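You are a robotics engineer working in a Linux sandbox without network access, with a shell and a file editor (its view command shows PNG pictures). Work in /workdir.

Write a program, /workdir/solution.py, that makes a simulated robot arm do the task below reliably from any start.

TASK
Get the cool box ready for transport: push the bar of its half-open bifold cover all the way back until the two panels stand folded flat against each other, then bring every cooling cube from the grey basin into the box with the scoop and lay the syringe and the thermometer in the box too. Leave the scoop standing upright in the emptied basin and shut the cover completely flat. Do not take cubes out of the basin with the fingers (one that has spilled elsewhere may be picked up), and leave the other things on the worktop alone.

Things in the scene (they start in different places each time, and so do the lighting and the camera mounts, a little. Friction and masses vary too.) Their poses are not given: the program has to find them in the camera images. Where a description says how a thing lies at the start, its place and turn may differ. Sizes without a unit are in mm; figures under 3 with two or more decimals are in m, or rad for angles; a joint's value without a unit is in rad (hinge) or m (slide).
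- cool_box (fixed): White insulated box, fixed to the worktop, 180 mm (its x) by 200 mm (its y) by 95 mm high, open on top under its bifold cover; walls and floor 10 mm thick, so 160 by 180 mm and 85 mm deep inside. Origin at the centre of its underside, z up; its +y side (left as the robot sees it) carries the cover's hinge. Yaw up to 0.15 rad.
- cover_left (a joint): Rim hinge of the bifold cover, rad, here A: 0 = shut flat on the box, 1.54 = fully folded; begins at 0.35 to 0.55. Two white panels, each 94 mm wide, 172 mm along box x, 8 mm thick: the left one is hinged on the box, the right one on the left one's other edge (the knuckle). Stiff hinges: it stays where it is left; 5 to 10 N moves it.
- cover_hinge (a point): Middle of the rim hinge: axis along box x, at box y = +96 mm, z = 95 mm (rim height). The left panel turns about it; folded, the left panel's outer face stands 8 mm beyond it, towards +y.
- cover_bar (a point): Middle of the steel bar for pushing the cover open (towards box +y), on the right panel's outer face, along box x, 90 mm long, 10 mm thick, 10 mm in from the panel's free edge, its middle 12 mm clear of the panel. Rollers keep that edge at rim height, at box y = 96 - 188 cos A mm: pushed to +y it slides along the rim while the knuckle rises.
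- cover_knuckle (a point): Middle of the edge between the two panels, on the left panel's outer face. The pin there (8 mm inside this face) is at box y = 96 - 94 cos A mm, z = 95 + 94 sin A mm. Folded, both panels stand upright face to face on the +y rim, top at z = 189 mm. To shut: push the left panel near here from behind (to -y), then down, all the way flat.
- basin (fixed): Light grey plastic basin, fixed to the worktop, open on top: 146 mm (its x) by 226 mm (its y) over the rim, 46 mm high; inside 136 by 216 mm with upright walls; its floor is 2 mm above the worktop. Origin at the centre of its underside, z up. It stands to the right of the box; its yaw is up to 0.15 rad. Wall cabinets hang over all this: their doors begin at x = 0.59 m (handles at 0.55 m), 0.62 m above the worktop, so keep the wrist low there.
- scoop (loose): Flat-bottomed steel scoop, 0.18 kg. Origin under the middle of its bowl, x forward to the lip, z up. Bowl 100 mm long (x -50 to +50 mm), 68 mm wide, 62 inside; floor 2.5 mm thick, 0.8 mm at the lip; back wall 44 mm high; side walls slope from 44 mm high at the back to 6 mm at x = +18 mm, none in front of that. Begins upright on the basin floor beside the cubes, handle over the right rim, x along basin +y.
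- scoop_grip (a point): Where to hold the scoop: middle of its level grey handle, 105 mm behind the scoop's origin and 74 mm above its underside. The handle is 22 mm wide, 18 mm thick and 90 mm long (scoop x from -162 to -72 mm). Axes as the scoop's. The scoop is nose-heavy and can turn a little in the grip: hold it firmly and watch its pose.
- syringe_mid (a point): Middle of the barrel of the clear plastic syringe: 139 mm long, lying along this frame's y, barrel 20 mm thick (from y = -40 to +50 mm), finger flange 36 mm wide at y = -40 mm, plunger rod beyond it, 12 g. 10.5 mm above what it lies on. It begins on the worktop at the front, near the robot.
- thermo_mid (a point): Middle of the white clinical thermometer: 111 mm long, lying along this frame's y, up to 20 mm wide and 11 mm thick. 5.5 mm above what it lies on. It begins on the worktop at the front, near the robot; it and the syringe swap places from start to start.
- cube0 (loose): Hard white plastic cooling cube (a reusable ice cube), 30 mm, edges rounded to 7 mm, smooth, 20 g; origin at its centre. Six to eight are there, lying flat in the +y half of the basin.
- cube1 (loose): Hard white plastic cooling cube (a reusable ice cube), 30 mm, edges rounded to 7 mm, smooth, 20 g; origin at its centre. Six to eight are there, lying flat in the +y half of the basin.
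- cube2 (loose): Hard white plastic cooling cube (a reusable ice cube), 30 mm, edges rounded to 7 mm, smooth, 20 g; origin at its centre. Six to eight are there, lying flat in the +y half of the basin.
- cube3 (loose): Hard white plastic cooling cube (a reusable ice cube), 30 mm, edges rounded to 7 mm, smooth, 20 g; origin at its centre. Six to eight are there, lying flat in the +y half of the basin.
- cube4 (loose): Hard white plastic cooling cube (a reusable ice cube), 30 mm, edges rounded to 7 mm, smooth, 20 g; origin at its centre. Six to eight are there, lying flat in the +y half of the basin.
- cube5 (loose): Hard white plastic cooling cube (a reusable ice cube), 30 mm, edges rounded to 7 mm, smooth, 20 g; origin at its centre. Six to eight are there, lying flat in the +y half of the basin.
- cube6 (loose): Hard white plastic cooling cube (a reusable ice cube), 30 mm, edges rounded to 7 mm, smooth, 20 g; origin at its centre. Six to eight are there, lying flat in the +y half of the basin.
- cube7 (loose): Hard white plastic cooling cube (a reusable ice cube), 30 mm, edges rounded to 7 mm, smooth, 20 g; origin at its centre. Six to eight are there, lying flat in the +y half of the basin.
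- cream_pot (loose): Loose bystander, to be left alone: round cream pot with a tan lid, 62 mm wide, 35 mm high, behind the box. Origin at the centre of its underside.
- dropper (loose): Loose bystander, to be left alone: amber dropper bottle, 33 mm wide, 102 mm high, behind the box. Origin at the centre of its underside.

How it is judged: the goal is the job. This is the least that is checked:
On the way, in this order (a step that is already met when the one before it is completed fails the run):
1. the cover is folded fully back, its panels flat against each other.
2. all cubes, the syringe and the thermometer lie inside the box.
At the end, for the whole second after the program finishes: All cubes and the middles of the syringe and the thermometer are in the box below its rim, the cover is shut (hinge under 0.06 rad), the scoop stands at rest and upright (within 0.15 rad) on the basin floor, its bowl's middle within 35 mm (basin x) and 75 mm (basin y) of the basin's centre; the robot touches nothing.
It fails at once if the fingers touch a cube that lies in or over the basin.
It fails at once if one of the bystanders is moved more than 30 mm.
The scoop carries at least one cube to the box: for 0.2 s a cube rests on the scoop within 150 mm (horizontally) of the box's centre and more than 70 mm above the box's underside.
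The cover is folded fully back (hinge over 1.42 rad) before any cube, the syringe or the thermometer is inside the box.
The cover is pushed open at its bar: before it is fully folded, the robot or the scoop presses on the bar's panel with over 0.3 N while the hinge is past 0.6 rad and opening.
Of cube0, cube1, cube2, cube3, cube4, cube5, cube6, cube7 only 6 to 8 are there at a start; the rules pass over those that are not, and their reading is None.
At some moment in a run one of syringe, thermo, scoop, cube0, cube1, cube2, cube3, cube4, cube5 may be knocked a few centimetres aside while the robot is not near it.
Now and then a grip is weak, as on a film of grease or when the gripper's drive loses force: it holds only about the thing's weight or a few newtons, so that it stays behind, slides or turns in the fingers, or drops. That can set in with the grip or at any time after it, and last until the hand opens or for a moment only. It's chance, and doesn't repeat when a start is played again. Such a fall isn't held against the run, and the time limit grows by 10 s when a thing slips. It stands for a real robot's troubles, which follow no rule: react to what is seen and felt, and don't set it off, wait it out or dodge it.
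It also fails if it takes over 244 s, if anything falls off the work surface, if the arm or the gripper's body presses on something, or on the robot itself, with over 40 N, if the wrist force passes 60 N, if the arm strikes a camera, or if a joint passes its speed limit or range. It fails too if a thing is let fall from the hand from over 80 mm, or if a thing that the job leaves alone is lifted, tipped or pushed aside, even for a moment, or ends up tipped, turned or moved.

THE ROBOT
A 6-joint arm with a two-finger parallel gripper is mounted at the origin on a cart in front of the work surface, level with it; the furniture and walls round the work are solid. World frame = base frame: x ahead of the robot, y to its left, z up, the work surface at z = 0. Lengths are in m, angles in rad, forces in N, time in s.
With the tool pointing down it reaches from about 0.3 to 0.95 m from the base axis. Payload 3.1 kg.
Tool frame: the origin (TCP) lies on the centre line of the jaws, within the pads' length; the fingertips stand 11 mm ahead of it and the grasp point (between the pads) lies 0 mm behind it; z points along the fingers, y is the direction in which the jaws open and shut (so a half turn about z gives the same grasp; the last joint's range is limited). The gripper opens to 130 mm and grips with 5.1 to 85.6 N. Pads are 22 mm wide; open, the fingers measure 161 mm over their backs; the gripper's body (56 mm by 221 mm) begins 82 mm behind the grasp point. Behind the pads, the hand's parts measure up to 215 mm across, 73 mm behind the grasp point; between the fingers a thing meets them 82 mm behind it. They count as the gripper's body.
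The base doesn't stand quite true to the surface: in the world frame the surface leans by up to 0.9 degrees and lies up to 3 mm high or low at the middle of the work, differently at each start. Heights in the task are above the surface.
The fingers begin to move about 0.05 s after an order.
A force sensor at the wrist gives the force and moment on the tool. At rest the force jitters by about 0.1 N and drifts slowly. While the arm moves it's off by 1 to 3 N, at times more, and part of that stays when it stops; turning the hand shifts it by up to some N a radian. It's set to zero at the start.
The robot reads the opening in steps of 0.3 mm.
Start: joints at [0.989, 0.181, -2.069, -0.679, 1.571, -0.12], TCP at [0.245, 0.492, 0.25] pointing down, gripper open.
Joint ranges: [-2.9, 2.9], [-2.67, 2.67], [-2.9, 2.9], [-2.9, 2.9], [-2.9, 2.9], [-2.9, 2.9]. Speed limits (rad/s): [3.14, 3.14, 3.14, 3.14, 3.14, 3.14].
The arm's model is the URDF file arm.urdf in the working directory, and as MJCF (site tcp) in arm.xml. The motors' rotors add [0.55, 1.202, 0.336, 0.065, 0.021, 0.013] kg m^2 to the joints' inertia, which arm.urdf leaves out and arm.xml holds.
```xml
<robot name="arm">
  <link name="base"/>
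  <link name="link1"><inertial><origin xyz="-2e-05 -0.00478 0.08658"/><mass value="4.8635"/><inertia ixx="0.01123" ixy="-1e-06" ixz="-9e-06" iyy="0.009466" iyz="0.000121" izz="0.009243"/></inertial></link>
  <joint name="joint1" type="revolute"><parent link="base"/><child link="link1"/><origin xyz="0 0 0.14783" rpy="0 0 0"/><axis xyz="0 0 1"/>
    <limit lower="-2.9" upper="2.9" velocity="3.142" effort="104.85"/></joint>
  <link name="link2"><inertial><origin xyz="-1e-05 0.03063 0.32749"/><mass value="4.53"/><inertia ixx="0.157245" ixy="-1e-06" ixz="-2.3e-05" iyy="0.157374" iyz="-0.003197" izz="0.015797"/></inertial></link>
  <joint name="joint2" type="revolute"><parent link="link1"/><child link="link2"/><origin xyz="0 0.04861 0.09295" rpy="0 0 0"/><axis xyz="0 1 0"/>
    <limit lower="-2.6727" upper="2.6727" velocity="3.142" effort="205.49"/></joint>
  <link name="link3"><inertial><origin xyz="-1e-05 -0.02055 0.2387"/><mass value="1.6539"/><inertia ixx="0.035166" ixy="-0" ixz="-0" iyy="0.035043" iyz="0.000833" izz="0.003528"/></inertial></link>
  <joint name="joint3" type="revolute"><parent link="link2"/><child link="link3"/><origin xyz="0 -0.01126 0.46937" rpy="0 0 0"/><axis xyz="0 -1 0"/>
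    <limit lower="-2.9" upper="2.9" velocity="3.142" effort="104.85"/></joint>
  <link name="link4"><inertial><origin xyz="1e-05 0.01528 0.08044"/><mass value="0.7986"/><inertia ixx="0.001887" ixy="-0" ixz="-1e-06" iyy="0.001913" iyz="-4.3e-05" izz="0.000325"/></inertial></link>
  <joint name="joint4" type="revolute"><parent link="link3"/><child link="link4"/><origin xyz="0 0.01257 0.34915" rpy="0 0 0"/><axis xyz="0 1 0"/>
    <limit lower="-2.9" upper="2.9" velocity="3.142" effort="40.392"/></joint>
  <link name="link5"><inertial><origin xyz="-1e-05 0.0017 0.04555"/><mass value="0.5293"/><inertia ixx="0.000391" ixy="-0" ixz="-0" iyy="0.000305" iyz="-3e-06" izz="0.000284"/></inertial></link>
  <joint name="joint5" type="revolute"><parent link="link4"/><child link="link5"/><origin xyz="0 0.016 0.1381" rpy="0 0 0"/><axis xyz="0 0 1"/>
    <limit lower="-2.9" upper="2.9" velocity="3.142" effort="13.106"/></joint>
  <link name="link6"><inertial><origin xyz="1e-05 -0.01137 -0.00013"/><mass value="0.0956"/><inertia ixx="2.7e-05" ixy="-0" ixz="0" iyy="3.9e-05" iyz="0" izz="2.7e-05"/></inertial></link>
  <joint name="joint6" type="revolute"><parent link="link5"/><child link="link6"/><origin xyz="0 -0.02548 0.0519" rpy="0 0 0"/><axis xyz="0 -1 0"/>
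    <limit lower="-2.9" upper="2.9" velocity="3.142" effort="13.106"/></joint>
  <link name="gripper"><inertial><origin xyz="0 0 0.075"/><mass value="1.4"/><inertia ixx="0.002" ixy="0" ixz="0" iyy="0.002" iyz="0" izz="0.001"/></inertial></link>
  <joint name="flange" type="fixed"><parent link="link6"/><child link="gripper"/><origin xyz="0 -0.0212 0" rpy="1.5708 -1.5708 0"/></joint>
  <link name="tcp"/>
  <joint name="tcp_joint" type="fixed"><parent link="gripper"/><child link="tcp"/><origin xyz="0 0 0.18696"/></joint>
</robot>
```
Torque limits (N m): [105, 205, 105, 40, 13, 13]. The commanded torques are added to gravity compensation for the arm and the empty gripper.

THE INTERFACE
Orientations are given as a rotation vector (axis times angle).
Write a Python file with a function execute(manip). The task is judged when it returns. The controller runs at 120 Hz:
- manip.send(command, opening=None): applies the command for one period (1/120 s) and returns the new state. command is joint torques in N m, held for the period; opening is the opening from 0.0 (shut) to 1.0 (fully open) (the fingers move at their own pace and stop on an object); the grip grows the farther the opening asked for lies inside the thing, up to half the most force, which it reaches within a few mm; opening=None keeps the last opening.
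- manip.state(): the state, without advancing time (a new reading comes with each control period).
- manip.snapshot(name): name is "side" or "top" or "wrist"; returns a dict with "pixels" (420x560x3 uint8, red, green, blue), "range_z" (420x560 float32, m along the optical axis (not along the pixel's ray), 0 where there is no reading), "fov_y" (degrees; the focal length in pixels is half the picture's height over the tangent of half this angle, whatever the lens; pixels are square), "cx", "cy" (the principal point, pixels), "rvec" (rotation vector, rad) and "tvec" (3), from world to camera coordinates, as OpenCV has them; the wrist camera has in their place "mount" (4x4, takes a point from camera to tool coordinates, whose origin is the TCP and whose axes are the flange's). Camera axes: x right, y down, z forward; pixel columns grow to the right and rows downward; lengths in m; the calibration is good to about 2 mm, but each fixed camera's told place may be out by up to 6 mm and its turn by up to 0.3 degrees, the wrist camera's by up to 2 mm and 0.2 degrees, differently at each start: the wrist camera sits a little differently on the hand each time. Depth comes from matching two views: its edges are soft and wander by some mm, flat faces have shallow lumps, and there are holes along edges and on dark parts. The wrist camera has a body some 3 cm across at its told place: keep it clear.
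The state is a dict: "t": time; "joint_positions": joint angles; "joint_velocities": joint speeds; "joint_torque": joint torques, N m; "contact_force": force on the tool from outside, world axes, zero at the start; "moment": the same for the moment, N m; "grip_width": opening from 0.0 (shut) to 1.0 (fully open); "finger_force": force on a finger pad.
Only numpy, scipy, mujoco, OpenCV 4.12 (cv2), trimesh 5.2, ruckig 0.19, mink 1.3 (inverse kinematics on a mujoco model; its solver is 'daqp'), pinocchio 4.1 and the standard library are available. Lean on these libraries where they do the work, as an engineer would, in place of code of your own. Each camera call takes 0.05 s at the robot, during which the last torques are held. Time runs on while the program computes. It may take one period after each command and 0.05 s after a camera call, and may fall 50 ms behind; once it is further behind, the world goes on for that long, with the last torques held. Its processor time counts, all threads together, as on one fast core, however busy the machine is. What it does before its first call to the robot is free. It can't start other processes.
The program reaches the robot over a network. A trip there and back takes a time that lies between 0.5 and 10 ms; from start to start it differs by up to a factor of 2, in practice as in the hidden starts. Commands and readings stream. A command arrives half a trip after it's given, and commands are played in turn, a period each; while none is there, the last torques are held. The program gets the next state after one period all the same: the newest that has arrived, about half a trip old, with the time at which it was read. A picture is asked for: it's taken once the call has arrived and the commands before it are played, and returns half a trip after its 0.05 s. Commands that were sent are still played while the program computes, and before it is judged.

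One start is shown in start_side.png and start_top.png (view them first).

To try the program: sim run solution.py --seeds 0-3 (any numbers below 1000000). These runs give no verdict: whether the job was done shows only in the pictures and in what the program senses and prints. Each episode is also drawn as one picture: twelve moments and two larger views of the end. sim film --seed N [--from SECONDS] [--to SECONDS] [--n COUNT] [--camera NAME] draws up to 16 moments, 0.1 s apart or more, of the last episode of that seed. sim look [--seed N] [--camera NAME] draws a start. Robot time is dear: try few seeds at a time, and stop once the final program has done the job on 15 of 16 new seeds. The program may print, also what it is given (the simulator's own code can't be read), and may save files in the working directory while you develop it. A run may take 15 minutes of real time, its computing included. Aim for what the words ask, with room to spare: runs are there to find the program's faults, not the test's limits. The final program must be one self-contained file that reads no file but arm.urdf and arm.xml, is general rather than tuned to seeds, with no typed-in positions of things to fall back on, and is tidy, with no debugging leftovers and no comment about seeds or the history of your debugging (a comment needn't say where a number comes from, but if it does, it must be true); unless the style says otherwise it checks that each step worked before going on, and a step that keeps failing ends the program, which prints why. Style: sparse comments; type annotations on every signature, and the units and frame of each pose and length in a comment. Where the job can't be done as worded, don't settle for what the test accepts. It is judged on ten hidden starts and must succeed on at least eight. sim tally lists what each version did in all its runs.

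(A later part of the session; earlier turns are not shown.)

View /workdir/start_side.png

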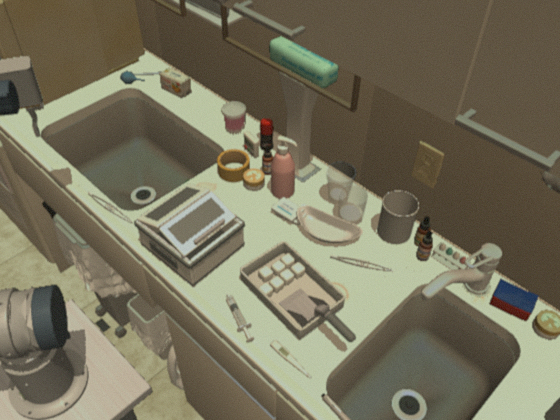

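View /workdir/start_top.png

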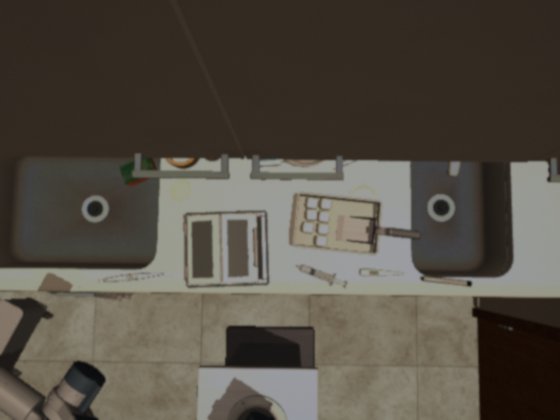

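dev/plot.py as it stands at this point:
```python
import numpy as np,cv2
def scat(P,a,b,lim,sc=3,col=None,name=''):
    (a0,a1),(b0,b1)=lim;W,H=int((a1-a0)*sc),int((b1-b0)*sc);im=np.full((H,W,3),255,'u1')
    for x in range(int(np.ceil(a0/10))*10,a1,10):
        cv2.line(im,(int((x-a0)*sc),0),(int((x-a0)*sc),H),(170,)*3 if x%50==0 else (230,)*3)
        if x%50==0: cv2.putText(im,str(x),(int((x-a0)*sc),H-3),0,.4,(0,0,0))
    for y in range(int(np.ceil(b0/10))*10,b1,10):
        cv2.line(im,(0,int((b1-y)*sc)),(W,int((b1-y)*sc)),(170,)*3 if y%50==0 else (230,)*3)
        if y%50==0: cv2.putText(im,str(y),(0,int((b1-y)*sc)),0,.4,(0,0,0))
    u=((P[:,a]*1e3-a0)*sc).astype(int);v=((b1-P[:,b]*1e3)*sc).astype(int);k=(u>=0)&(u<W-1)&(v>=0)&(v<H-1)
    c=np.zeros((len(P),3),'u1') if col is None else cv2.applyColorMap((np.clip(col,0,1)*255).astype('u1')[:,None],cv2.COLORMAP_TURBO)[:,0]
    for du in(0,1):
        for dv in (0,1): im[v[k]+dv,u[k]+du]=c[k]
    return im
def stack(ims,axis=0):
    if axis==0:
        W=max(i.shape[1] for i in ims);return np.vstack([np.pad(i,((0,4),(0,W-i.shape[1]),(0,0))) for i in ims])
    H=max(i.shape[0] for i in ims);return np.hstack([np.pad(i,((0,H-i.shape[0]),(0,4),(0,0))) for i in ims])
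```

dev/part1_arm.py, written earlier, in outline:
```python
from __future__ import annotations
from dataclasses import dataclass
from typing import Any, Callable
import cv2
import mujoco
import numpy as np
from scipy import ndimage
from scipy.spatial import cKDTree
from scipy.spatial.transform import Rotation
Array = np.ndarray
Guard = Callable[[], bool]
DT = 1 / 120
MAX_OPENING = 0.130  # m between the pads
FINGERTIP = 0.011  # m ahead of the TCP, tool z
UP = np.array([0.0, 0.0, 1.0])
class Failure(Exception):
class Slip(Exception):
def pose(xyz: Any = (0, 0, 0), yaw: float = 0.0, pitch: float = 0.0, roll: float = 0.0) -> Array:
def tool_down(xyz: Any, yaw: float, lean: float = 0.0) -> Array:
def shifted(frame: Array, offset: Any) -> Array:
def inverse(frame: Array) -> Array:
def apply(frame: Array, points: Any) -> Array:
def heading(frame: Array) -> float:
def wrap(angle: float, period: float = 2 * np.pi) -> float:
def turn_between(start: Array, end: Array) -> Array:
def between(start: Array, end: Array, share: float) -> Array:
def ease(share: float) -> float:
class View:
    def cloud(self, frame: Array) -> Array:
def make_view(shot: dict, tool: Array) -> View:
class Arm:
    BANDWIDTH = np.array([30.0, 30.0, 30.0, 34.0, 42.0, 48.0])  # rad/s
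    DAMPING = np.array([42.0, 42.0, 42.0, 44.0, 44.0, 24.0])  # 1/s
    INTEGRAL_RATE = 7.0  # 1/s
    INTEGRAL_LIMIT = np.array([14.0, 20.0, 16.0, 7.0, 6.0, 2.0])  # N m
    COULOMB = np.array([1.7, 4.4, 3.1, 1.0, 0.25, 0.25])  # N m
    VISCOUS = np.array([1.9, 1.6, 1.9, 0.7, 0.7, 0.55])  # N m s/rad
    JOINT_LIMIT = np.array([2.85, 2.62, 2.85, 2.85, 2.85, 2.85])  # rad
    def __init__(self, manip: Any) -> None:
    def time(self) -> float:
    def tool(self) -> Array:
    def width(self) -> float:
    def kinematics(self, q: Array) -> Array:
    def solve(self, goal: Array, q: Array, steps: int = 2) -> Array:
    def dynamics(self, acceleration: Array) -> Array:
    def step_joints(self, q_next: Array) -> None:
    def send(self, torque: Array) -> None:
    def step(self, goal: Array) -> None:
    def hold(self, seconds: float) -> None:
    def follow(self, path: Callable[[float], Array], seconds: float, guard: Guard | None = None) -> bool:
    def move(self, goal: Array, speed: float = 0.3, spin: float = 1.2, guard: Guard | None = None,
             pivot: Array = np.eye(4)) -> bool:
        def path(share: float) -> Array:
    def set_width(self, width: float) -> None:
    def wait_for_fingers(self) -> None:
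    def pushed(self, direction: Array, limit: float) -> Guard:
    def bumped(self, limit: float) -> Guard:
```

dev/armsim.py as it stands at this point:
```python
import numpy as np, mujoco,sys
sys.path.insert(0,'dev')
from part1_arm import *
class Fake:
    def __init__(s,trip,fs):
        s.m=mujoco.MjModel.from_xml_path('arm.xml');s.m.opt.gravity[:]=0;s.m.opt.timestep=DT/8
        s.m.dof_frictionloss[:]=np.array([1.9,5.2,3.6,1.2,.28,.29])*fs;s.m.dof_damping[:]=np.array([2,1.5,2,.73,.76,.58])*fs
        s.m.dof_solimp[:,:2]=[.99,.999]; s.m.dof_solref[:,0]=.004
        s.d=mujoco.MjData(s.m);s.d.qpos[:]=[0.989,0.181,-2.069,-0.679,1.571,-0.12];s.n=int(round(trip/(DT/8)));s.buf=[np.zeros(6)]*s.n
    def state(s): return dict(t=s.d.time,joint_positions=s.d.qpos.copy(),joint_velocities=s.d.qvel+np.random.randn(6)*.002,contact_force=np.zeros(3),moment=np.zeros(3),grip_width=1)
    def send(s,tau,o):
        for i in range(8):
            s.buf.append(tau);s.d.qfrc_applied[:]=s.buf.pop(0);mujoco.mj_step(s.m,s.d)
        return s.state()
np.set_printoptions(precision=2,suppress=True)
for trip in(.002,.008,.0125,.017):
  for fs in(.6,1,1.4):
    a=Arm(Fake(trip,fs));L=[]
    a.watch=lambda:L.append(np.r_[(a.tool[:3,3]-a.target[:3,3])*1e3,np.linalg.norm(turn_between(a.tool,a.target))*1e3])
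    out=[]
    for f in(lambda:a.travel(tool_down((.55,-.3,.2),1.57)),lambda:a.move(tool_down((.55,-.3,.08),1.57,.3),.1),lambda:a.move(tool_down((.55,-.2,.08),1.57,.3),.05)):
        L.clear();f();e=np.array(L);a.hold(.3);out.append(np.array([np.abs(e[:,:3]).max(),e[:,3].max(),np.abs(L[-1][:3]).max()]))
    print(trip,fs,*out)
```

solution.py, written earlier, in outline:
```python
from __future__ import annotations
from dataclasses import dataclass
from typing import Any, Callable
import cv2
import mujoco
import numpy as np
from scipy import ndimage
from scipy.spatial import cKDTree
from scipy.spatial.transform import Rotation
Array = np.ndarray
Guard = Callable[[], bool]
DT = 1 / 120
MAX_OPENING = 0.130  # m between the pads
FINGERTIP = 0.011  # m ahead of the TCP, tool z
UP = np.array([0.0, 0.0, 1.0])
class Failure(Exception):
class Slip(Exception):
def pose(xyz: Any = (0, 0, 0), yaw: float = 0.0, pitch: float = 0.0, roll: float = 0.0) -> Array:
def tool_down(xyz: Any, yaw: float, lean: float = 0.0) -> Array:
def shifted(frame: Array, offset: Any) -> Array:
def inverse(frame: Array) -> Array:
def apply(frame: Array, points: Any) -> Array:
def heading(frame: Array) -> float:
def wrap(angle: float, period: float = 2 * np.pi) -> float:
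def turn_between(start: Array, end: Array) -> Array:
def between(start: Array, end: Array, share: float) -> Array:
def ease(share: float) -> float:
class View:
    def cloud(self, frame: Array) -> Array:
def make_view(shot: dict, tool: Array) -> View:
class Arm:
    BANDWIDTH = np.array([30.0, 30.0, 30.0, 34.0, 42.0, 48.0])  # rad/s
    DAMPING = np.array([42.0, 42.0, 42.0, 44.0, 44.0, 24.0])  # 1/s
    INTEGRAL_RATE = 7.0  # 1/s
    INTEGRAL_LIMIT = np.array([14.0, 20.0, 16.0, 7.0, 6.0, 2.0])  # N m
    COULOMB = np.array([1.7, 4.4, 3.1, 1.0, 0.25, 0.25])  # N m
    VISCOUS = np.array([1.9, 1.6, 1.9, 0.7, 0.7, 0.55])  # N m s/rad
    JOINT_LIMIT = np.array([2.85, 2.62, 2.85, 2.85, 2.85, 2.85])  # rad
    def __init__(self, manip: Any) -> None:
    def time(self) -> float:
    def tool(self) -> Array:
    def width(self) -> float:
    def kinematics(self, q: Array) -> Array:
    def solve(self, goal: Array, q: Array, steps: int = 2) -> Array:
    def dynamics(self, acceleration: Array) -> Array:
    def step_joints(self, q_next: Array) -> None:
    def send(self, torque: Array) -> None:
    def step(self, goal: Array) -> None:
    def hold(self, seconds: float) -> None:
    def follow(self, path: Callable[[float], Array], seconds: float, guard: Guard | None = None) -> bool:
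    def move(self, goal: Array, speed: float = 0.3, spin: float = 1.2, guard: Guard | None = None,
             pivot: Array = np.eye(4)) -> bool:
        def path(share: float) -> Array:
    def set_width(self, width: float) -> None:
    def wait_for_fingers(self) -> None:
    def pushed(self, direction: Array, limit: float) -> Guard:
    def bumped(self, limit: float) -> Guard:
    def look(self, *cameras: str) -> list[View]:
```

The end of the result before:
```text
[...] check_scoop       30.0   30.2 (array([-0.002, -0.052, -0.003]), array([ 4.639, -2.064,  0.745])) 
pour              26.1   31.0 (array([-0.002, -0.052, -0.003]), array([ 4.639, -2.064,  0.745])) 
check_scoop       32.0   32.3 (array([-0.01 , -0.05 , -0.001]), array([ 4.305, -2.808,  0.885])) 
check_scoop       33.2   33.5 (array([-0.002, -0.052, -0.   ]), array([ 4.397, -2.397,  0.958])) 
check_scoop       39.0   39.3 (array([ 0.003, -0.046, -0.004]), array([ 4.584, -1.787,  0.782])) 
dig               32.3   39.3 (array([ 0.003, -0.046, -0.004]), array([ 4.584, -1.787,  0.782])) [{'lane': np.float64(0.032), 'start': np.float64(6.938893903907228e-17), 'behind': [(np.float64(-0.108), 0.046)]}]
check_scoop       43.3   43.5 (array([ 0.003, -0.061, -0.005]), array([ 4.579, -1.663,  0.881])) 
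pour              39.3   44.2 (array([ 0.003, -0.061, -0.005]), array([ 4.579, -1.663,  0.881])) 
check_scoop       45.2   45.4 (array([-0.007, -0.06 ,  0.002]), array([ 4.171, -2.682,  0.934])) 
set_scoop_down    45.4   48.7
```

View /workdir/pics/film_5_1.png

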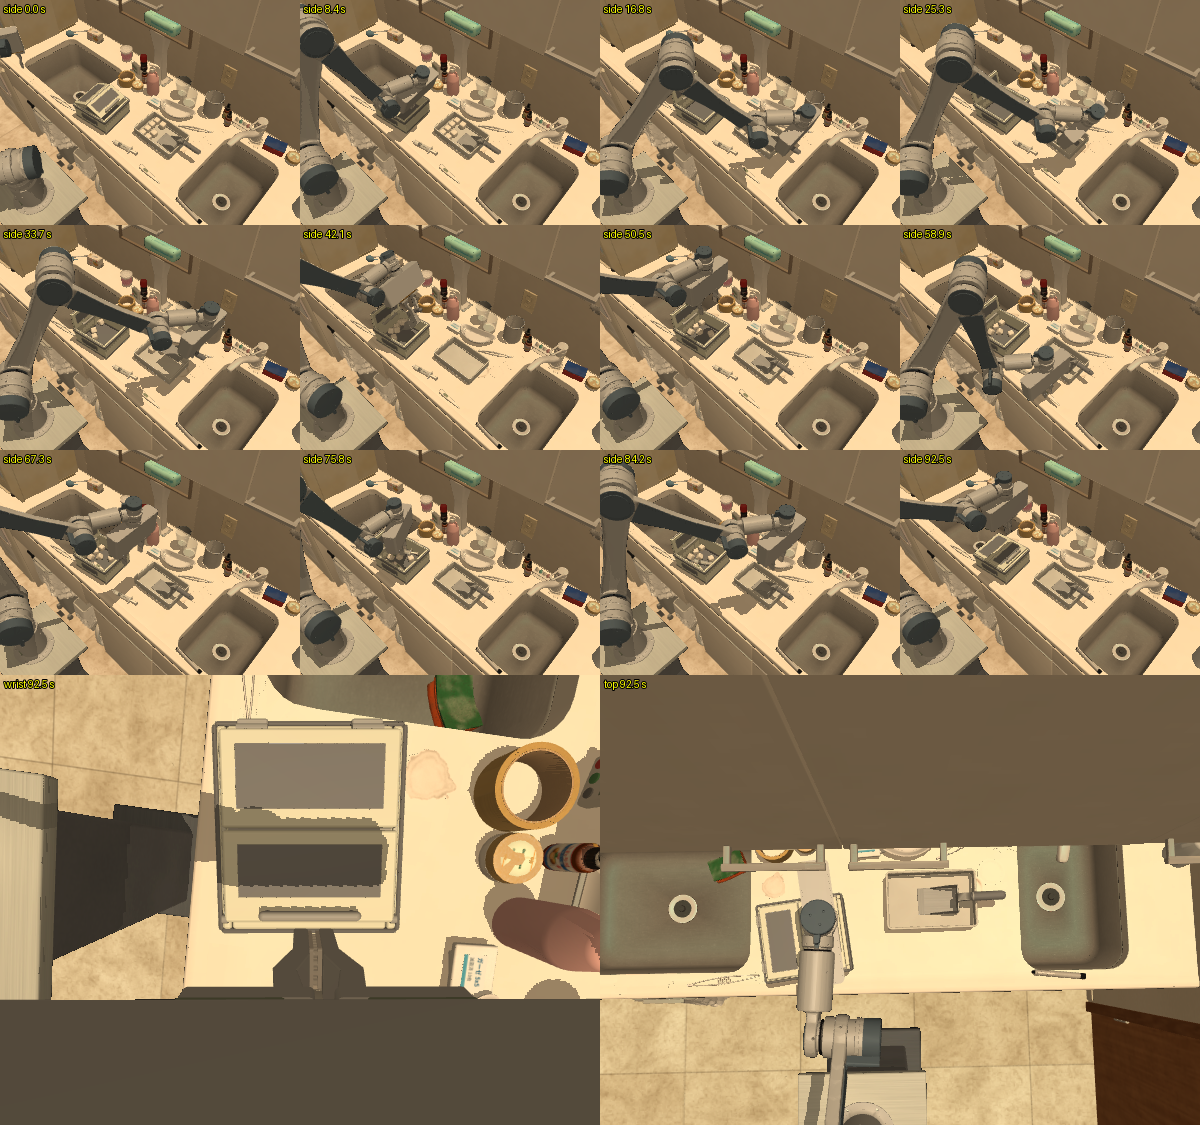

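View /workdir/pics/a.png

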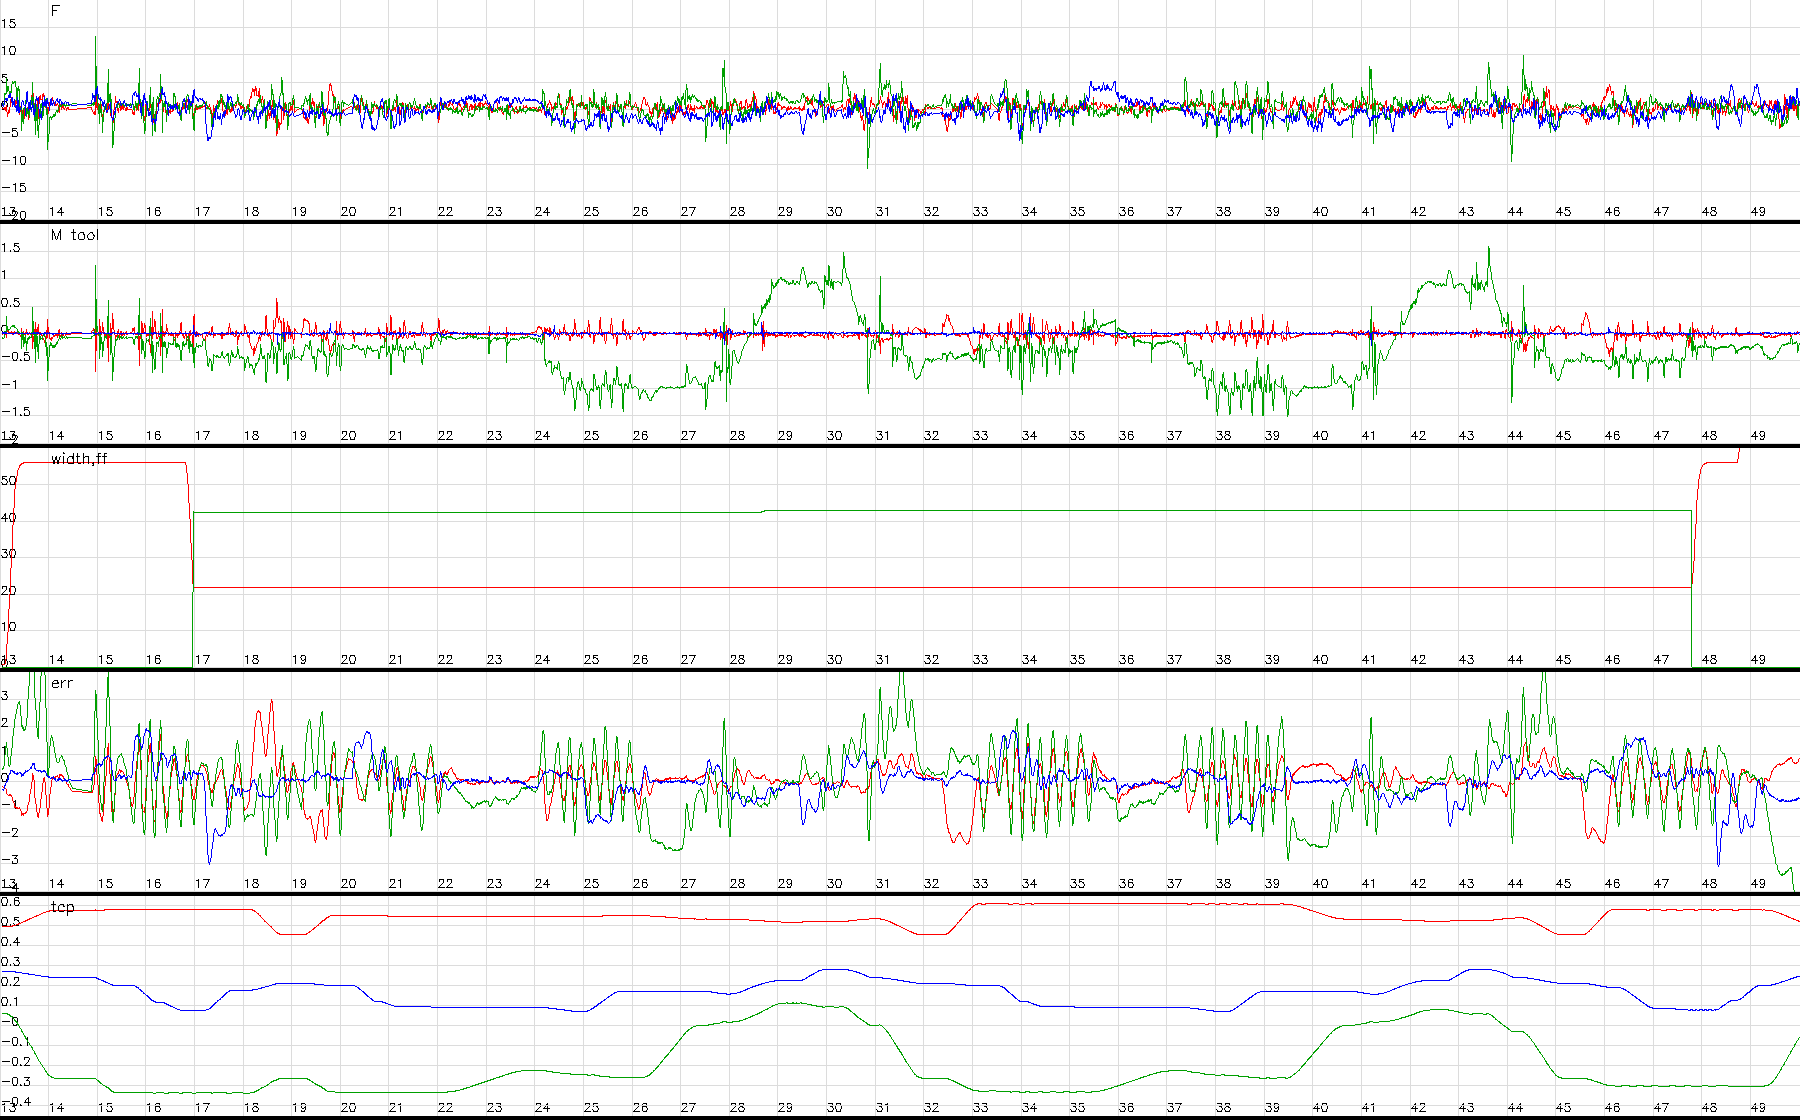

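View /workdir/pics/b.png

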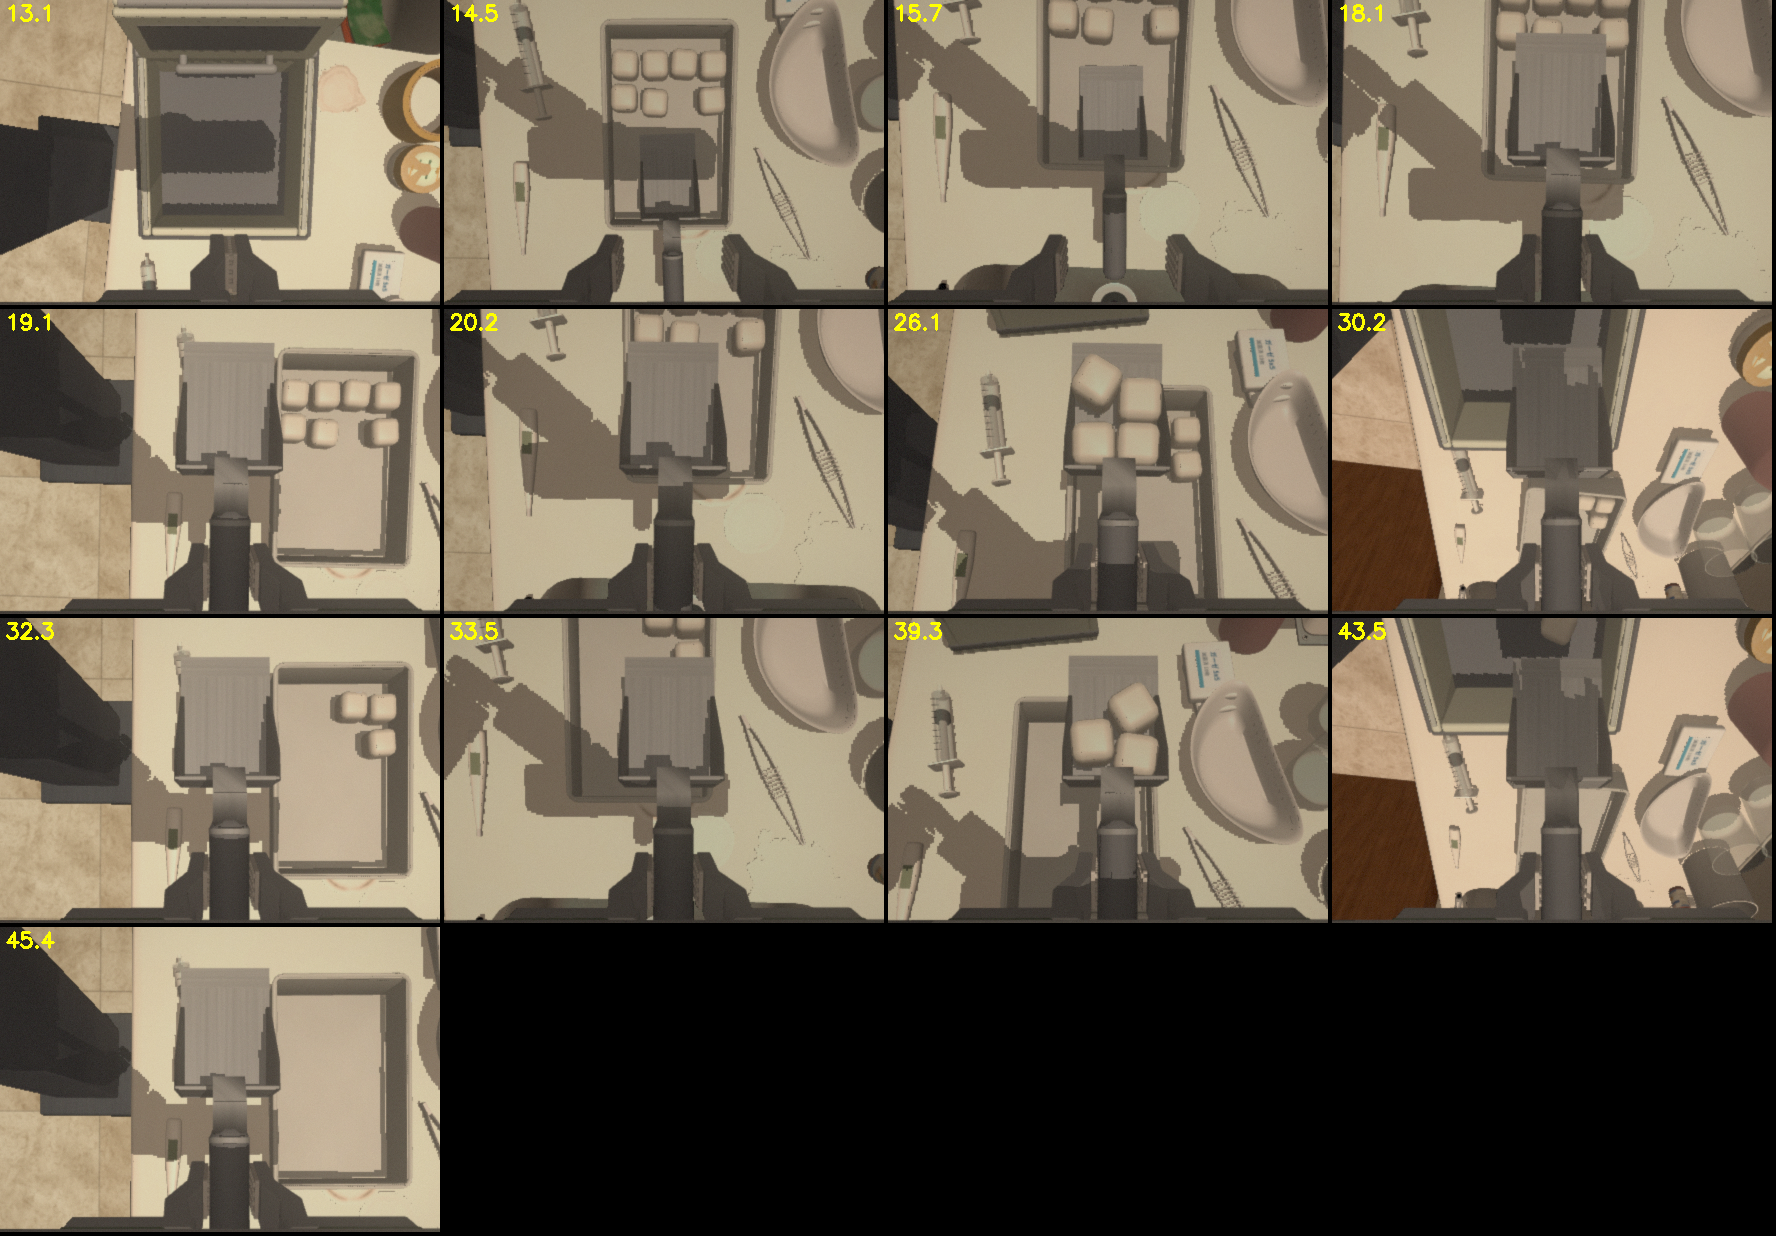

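```bash
cd /workdir; cat >> dev/lg.py <<'E'
E_=(L[:,9:15]-L[:,15:21])*1e3; Vr=np.gradient(L[:,15:21],axis=0)*120; Vm=np.gradient(L[:,9:15],axis=0)*120
cv2.imwrite('pics/c.png',stack([pl(np.c_[E_[:,j],Vr[:,j]*20,Vm[:,j]*20],-10,10,'j%d err mrad, vref*20, v*20'%(j+1),2) for j in range(6)]))
E
python dev/lg.py r96664 30 40 >/dev/null
cat > dev/a8.py <<'E'
import pickle,sys
sys.path[:0]=['.','dev'];from solution import *;from plot import *
np.set_printoptions(precision=4,suppress=True,linewidth=160)
D=pickle.load(open('data/%s.pkl'%sys.argv[1],'rb'));j=Job(None);j.__dict__.update(D['job'])
def shot(t):
    _,s,T=min([x for x in D['shots'] if 'mount' in x[1]],key=lambda x:abs(x[0]-t));return make_view(s,T),T
ims=[]
v,T=shot(15.7);S=j.find_scoop([v]);print((inverse(j.basin)@S)[:3,3],Rotation.from_matrix((inverse(j.basin)@S)[:3,:3]).as_euler('ZYX'))
def show(v,S):
    Q=v.cloud(S);Q=Q[(abs(Q[:,1])<.045)&(Q[:,2]>-.02)];d=scoop_shape(Q)
    ims.append(stack([scat(Q,0,2,((-170,60),(-10,100)),4,col=d/.008+.5),scat(Q,0,1,((-170,60),(-50,50)),4,col=d/.008+.5)],1))
show(v,S)
for t in(18.1,26.1):
    v,T=shot(t);g=min([e for e in D['ev'] if e[0]=='check_scoop'],key=lambda e:abs(e[2]-t))[3];show(v,T@g)
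cv2.imwrite('pics/a.png',stack(ims))
E
python dev/a8.py r96664
```

View /workdir/pics/c.png

View /workdir/pics/a.png

```text
[ 0.0004 -0.0533  0.0038] [ 1.6065 -0.0211  0.0048]
```

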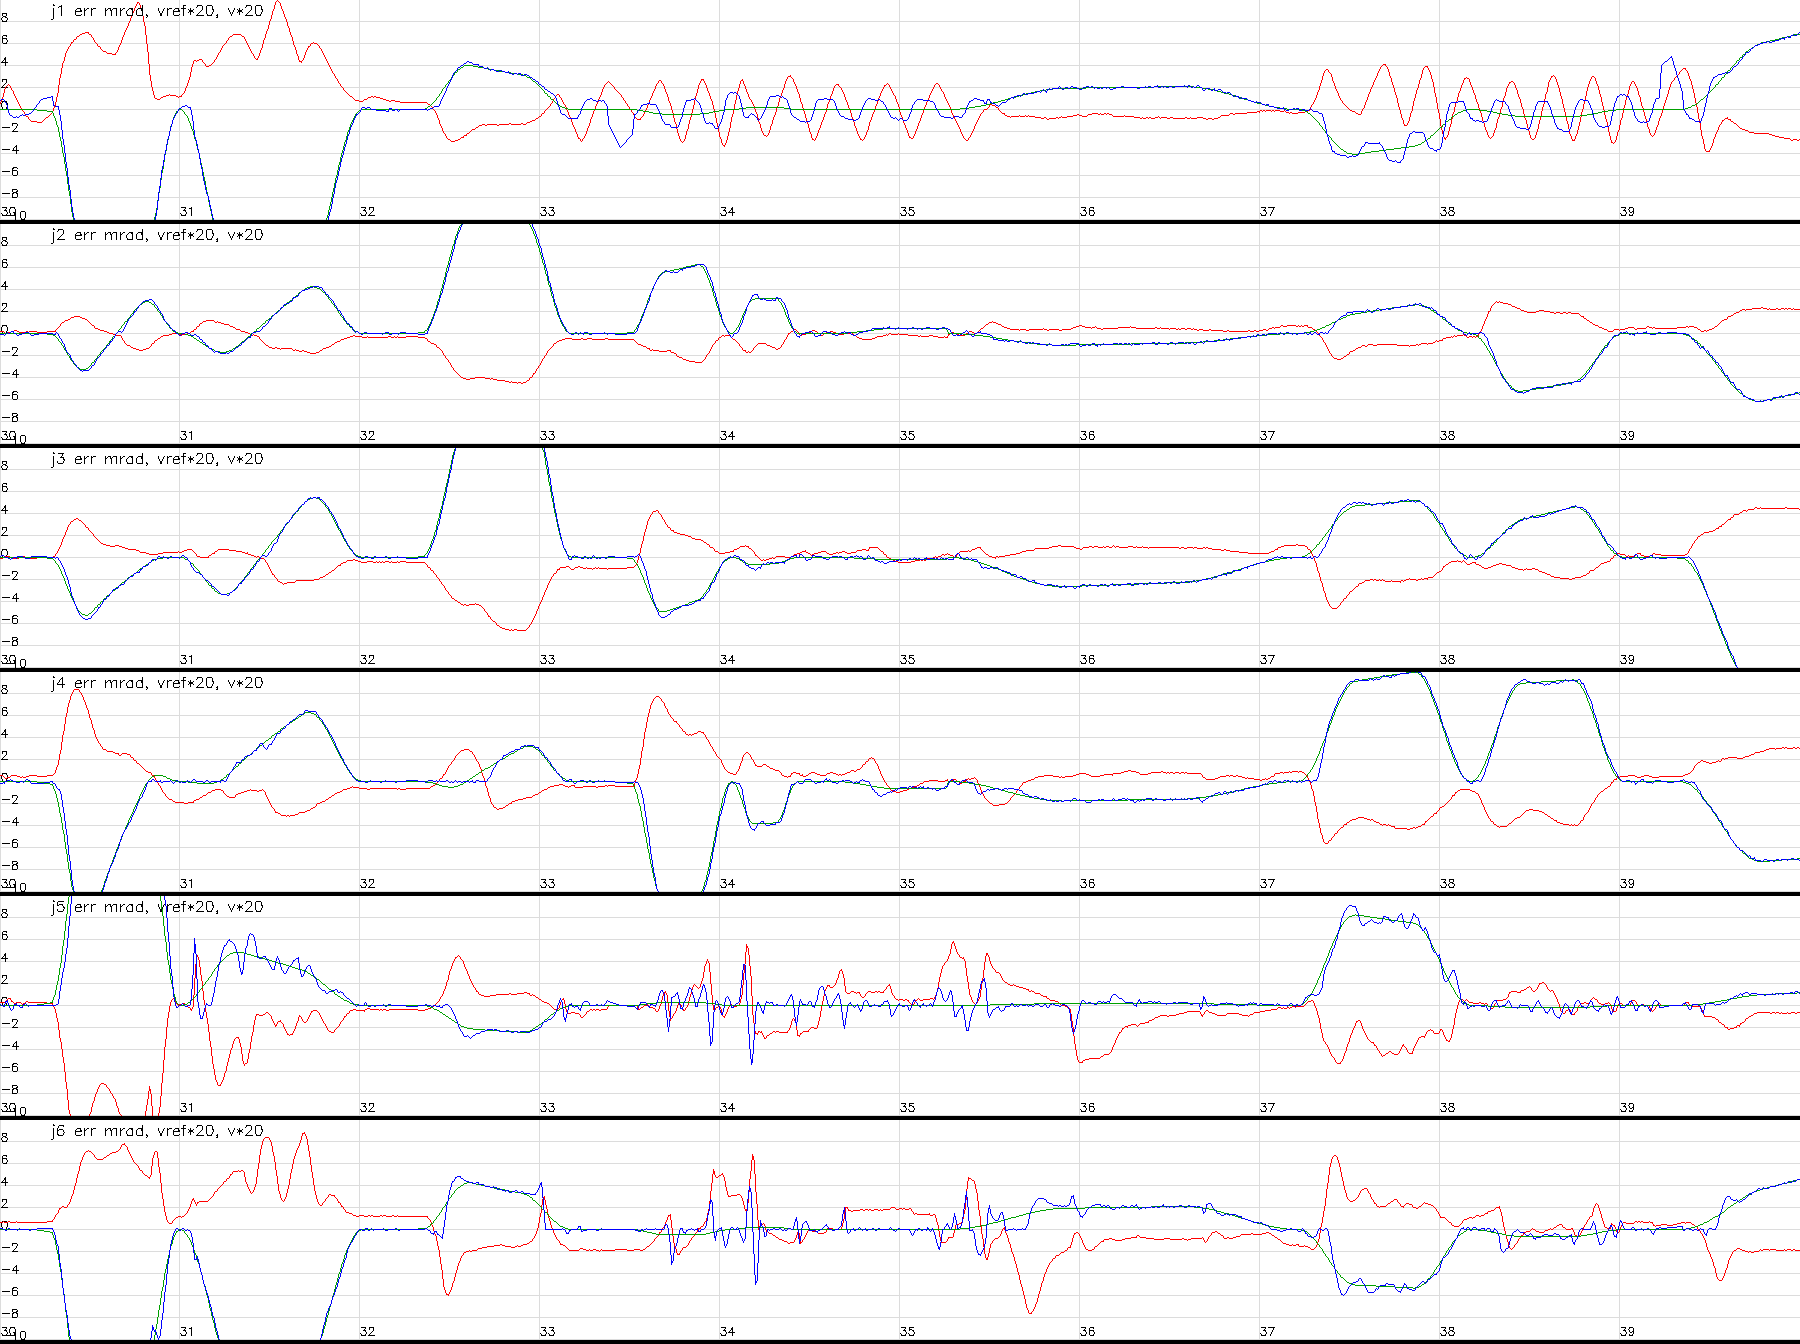

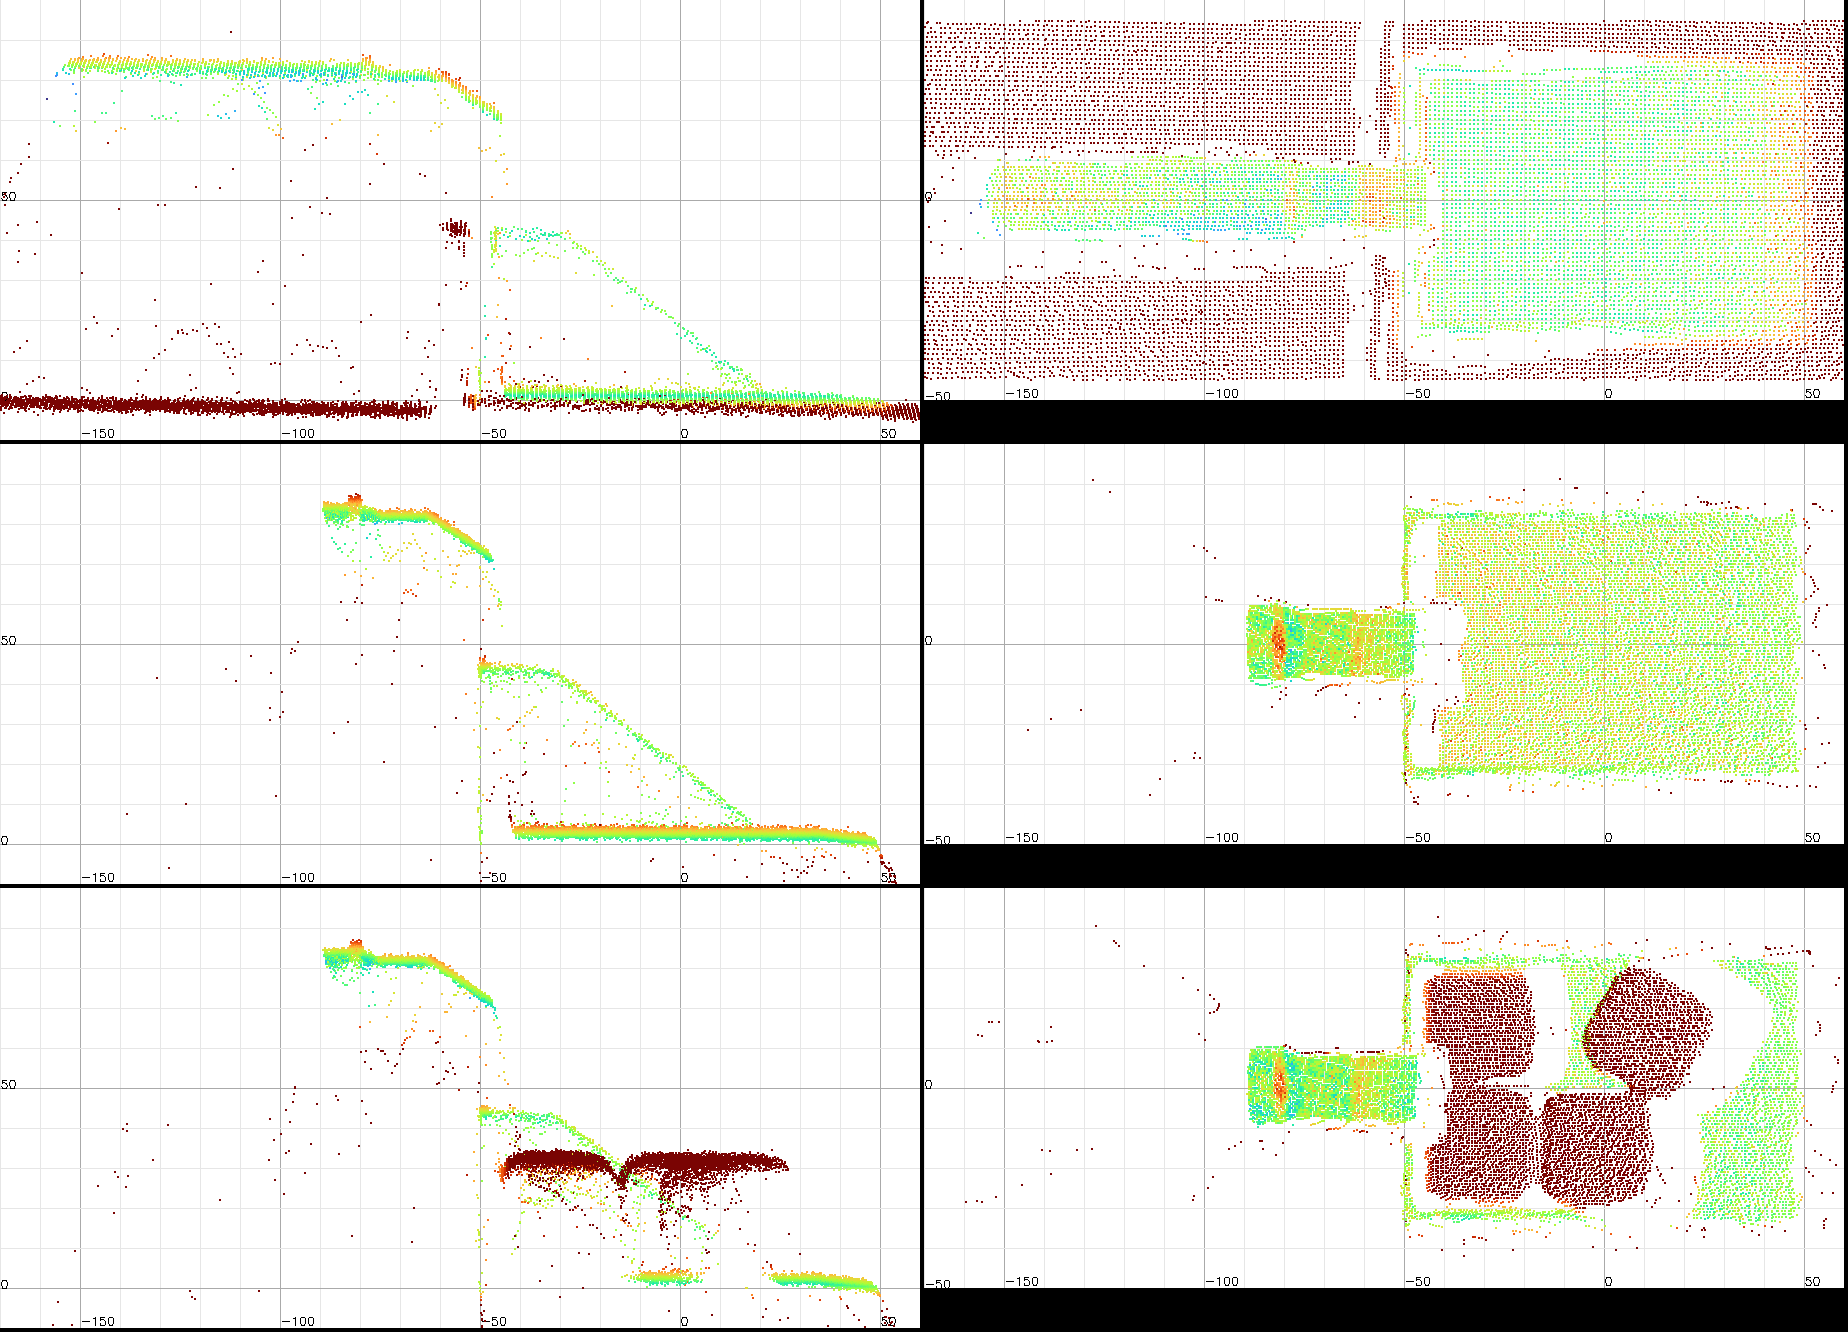

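```bash
cd /workdir; python - <<'E'
import pickle,numpy as np
np.set_printoptions(precision=2,suppress=True,linewidth=200)
L=pickle.load(open('data/r96664.pkl','rb'))['log'];k=(L[:,0]>34.7)&(L[:,0]<35.2)
print((L[k,9]-L[k,15])*1e3);print(np.diff(L[k,9])*120e3);print(L[k,2])
E
cat > dev/armsim.py <<'E'
import numpy as np, mujoco,sys
sys.path.insert(0,'dev')
from part1_arm import *
class Fake:
    def __init__(s,trip,fs,b,N=16):
        x=open('arm.xml').read().replace('<joint name="joint1" axis="0 0 1" range="-2.9 2.9" armature="0.55"/>','<joint name="joint1" axis="0 0 1" armature="0.55"/><joint name="b" axis="0 0 1" range="%f %f" solreflimit="0.004 1" solimplimit=".99 .999 .001" armature=".01"/>'%(-b,b))
        s.m=mujoco.MjModel.from_xml_string(x);s.m.opt.gravity[:]=0;s.m.opt.timestep=DT/N;s.N=N;s.i=[0,2,3,4,5,6]
        s.m.dof_frictionloss[s.i]=np.array([1.9,5.2,3.6,1.2,.28,.29])*fs;s.m.dof_damping[s.i]=np.array([2,1.5,2,.73,.76,.58])*fs
        s.m.dof_solimp[:,:2]=[.99,.999]; s.m.dof_solref[:,0]=.004
        s.d=mujoco.MjData(s.m);s.d.qpos[s.i]=[0.989,0.181,-2.069,-0.679,1.571,-0.12];s.n=int(round(trip/(DT/N)));s.buf=[np.zeros(6)]*s.n
    def state(s):
        q=s.d.qpos[s.i].copy();v=s.d.qvel[s.i].copy();q[0]+=s.d.qpos[1];v[0]+=s.d.qvel[1]*VL
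        return dict(t=s.d.time,joint_positions=q,joint_velocities=v+np.random.randn(6)*.002,contact_force=np.zeros(3),moment=np.zeros(3),grip_width=1)
    def send(s,tau,o):
        for i in range(s.N):
            s.buf.append(tau);s.d.qfrc_applied[s.i]=s.buf.pop(0);mujoco.mj_step(s.m,s.d)
        return s.state()
np.set_printoptions(precision=2,suppress=True,linewidth=200)
if __name__=='__main__':
 for VL in(1,0):
  for b in(.0005,.001,.002):
    a=Arm(Fake(.005,1,b));L=[]
    a.watch=lambda:L.append((a.state['joint_positions'][0]-a.q_ref[0])*1e3)
    a.move(tool_down((.6,-.33,.2),1.57));a.move(tool_down((.6,-.33,.1),1.57),.05);print(VL,b,np.array(L[-40:]))
E
python dev/armsim.py
```

```text
[ 0.63  0.26 -0.11 -0.52 -0.89 -1.36 -1.74 -2.15 -2.5  -2.75 -2.79 -2.73 -2.48 -2.18 -1.77 -1.3  -0.93 -0.51 -0.16  0.25  0.56  0.95  1.33  1.66  1.95  2.21  2.32  2.36  2.22  2.02  1.79  1.41  1.14
  0.81  0.46 -0.01 -0.34 -0.71 -1.07 -1.53 -1.88 -2.27 -2.54 -2.69 -2.6  -2.41 -2.14 -1.77 -1.4  -1.   -0.6  -0.25  0.11  0.46  0.79  1.14  1.46  1.75  2.04]
[-44.99 -44.47 -48.9  -44.8  -55.76 -46.21 -49.17 -41.56 -30.31  -4.91   6.38  30.66  36.    48.33  56.39  45.19  50.24  41.4   48.68  37.92  46.22  44.88  40.22  33.91  31.43  13.18   4.28 -16.84
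 -23.99 -27.19 -45.97 -32.6  -40.49 -42.33 -56.   -39.88 -44.39 -43.85 -54.9  -42.16 -47.23 -32.39 -18.19   9.84  22.97  32.22  43.91  45.04  47.84  47.72  41.79  43.37  41.82  38.27  42.55  38.1
  34.21  35.45]
[-0.4   0.35  0.56  0.7   0.33 -0.18 -0.72 -0.37 -0.88 -2.53 -3.18 -3.04 -1.39  0.08  0.84  0.67  0.05  0.1  -0.25  0.04 -0.18 -0.22 -0.25 -0.23  0.1   1.3   2.4   2.34  2.48  2.07  1.04  0.09  0.13
  0.17 -0.46  0.04 -0.03 -0.17 -0.79 -0.31  0.14 -0.04 -1.53 -2.68 -2.84 -2.22 -0.78  0.26  0.77  0.21  0.44  0.15  0.06  0.08 -0.29 -0.58  0.07  0.46  0.06]
1 0.0005 [-0.65 -0.69 -0.7  -0.68 -0.66 -0.64 -0.62 -0.6  -0.57 -0.56 -0.54 -0.52 -0.5  -0.49 -0.47 -0.46 -0.43 -0.4  -0.37 -0.35 -0.32 -0.29 -0.27 -0.25 -0.22 -0.2  -0.18 -0.17 -0.15 -0.13 -0.12 -0.1  -0.08
 -0.07 -0.05 -0.04 -0.02 -0.    0.01  0.03]
1 0.001 [-0.34 -0.29 -0.25 -0.21 -0.16 -0.12 -0.08 -0.04 -0.    0.03  0.07  0.1   0.14  0.17  0.2   0.23  0.26  0.29  0.32  0.35  0.37  0.4   0.42  0.44  0.46  0.48  0.5   0.52  0.53  0.55  0.56  0.58  0.6
  0.61  0.63  0.64  0.66  0.67  0.69  0.71]
1 0.002 [ 0.09 -0.12 -0.34 -0.55 -0.77 -0.98 -1.2  -1.41 -1.35 -1.15 -0.94 -0.73 -0.53 -0.32 -0.11  0.09  0.3   0.5   0.7   0.9   1.1   1.3   1.34  1.17  0.98  0.79  0.59  0.4   0.21  0.01 -0.18 -0.38 -0.57
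 -0.76 -0.96 -1.15 -1.34 -1.28 -1.09 -0.89]
0 0.0005 [-0.4  -0.43 -0.46 -0.49 -0.49 -0.47 -0.42 -0.36 -0.27 -0.18 -0.09 -0.    0.09  0.18  0.27  0.36  0.44  0.53  0.61  0.7   0.78  0.86  0.94  1.01  1.    0.99  0.98  0.96  0.95  0.93  0.92  0.91  0.89
  0.88  0.86  0.85  0.83  0.82  0.8   0.79]
0 0.001 [-0.21 -0.14 -0.07  0.    0.08  0.15  0.22  0.29  0.35  0.42  0.49  0.55  0.62  0.68  0.74  0.8   0.86  0.92  0.97  1.03  1.09  1.14  1.19  1.23  1.21  1.17  1.1   1.01  0.91  0.8   0.69  0.58  0.47
  0.36  0.25  0.15  0.04 -0.07 -0.18 -0.29]
0 0.002 [ 1.06  0.66  0.26 -0.15 -0.55 -0.96 -1.37 -1.78 -2.19 -2.6  -3.   -3.15 -3.12 -2.92 -2.61 -2.24 -1.85 -1.47 -1.08 -0.7  -0.32  0.06  0.44  0.82  1.19  1.56  1.94  2.31  2.68  2.97  3.01  2.88  2.62
  2.26  1.88  1.49  1.1   0.71  0.32 -0.07]
```

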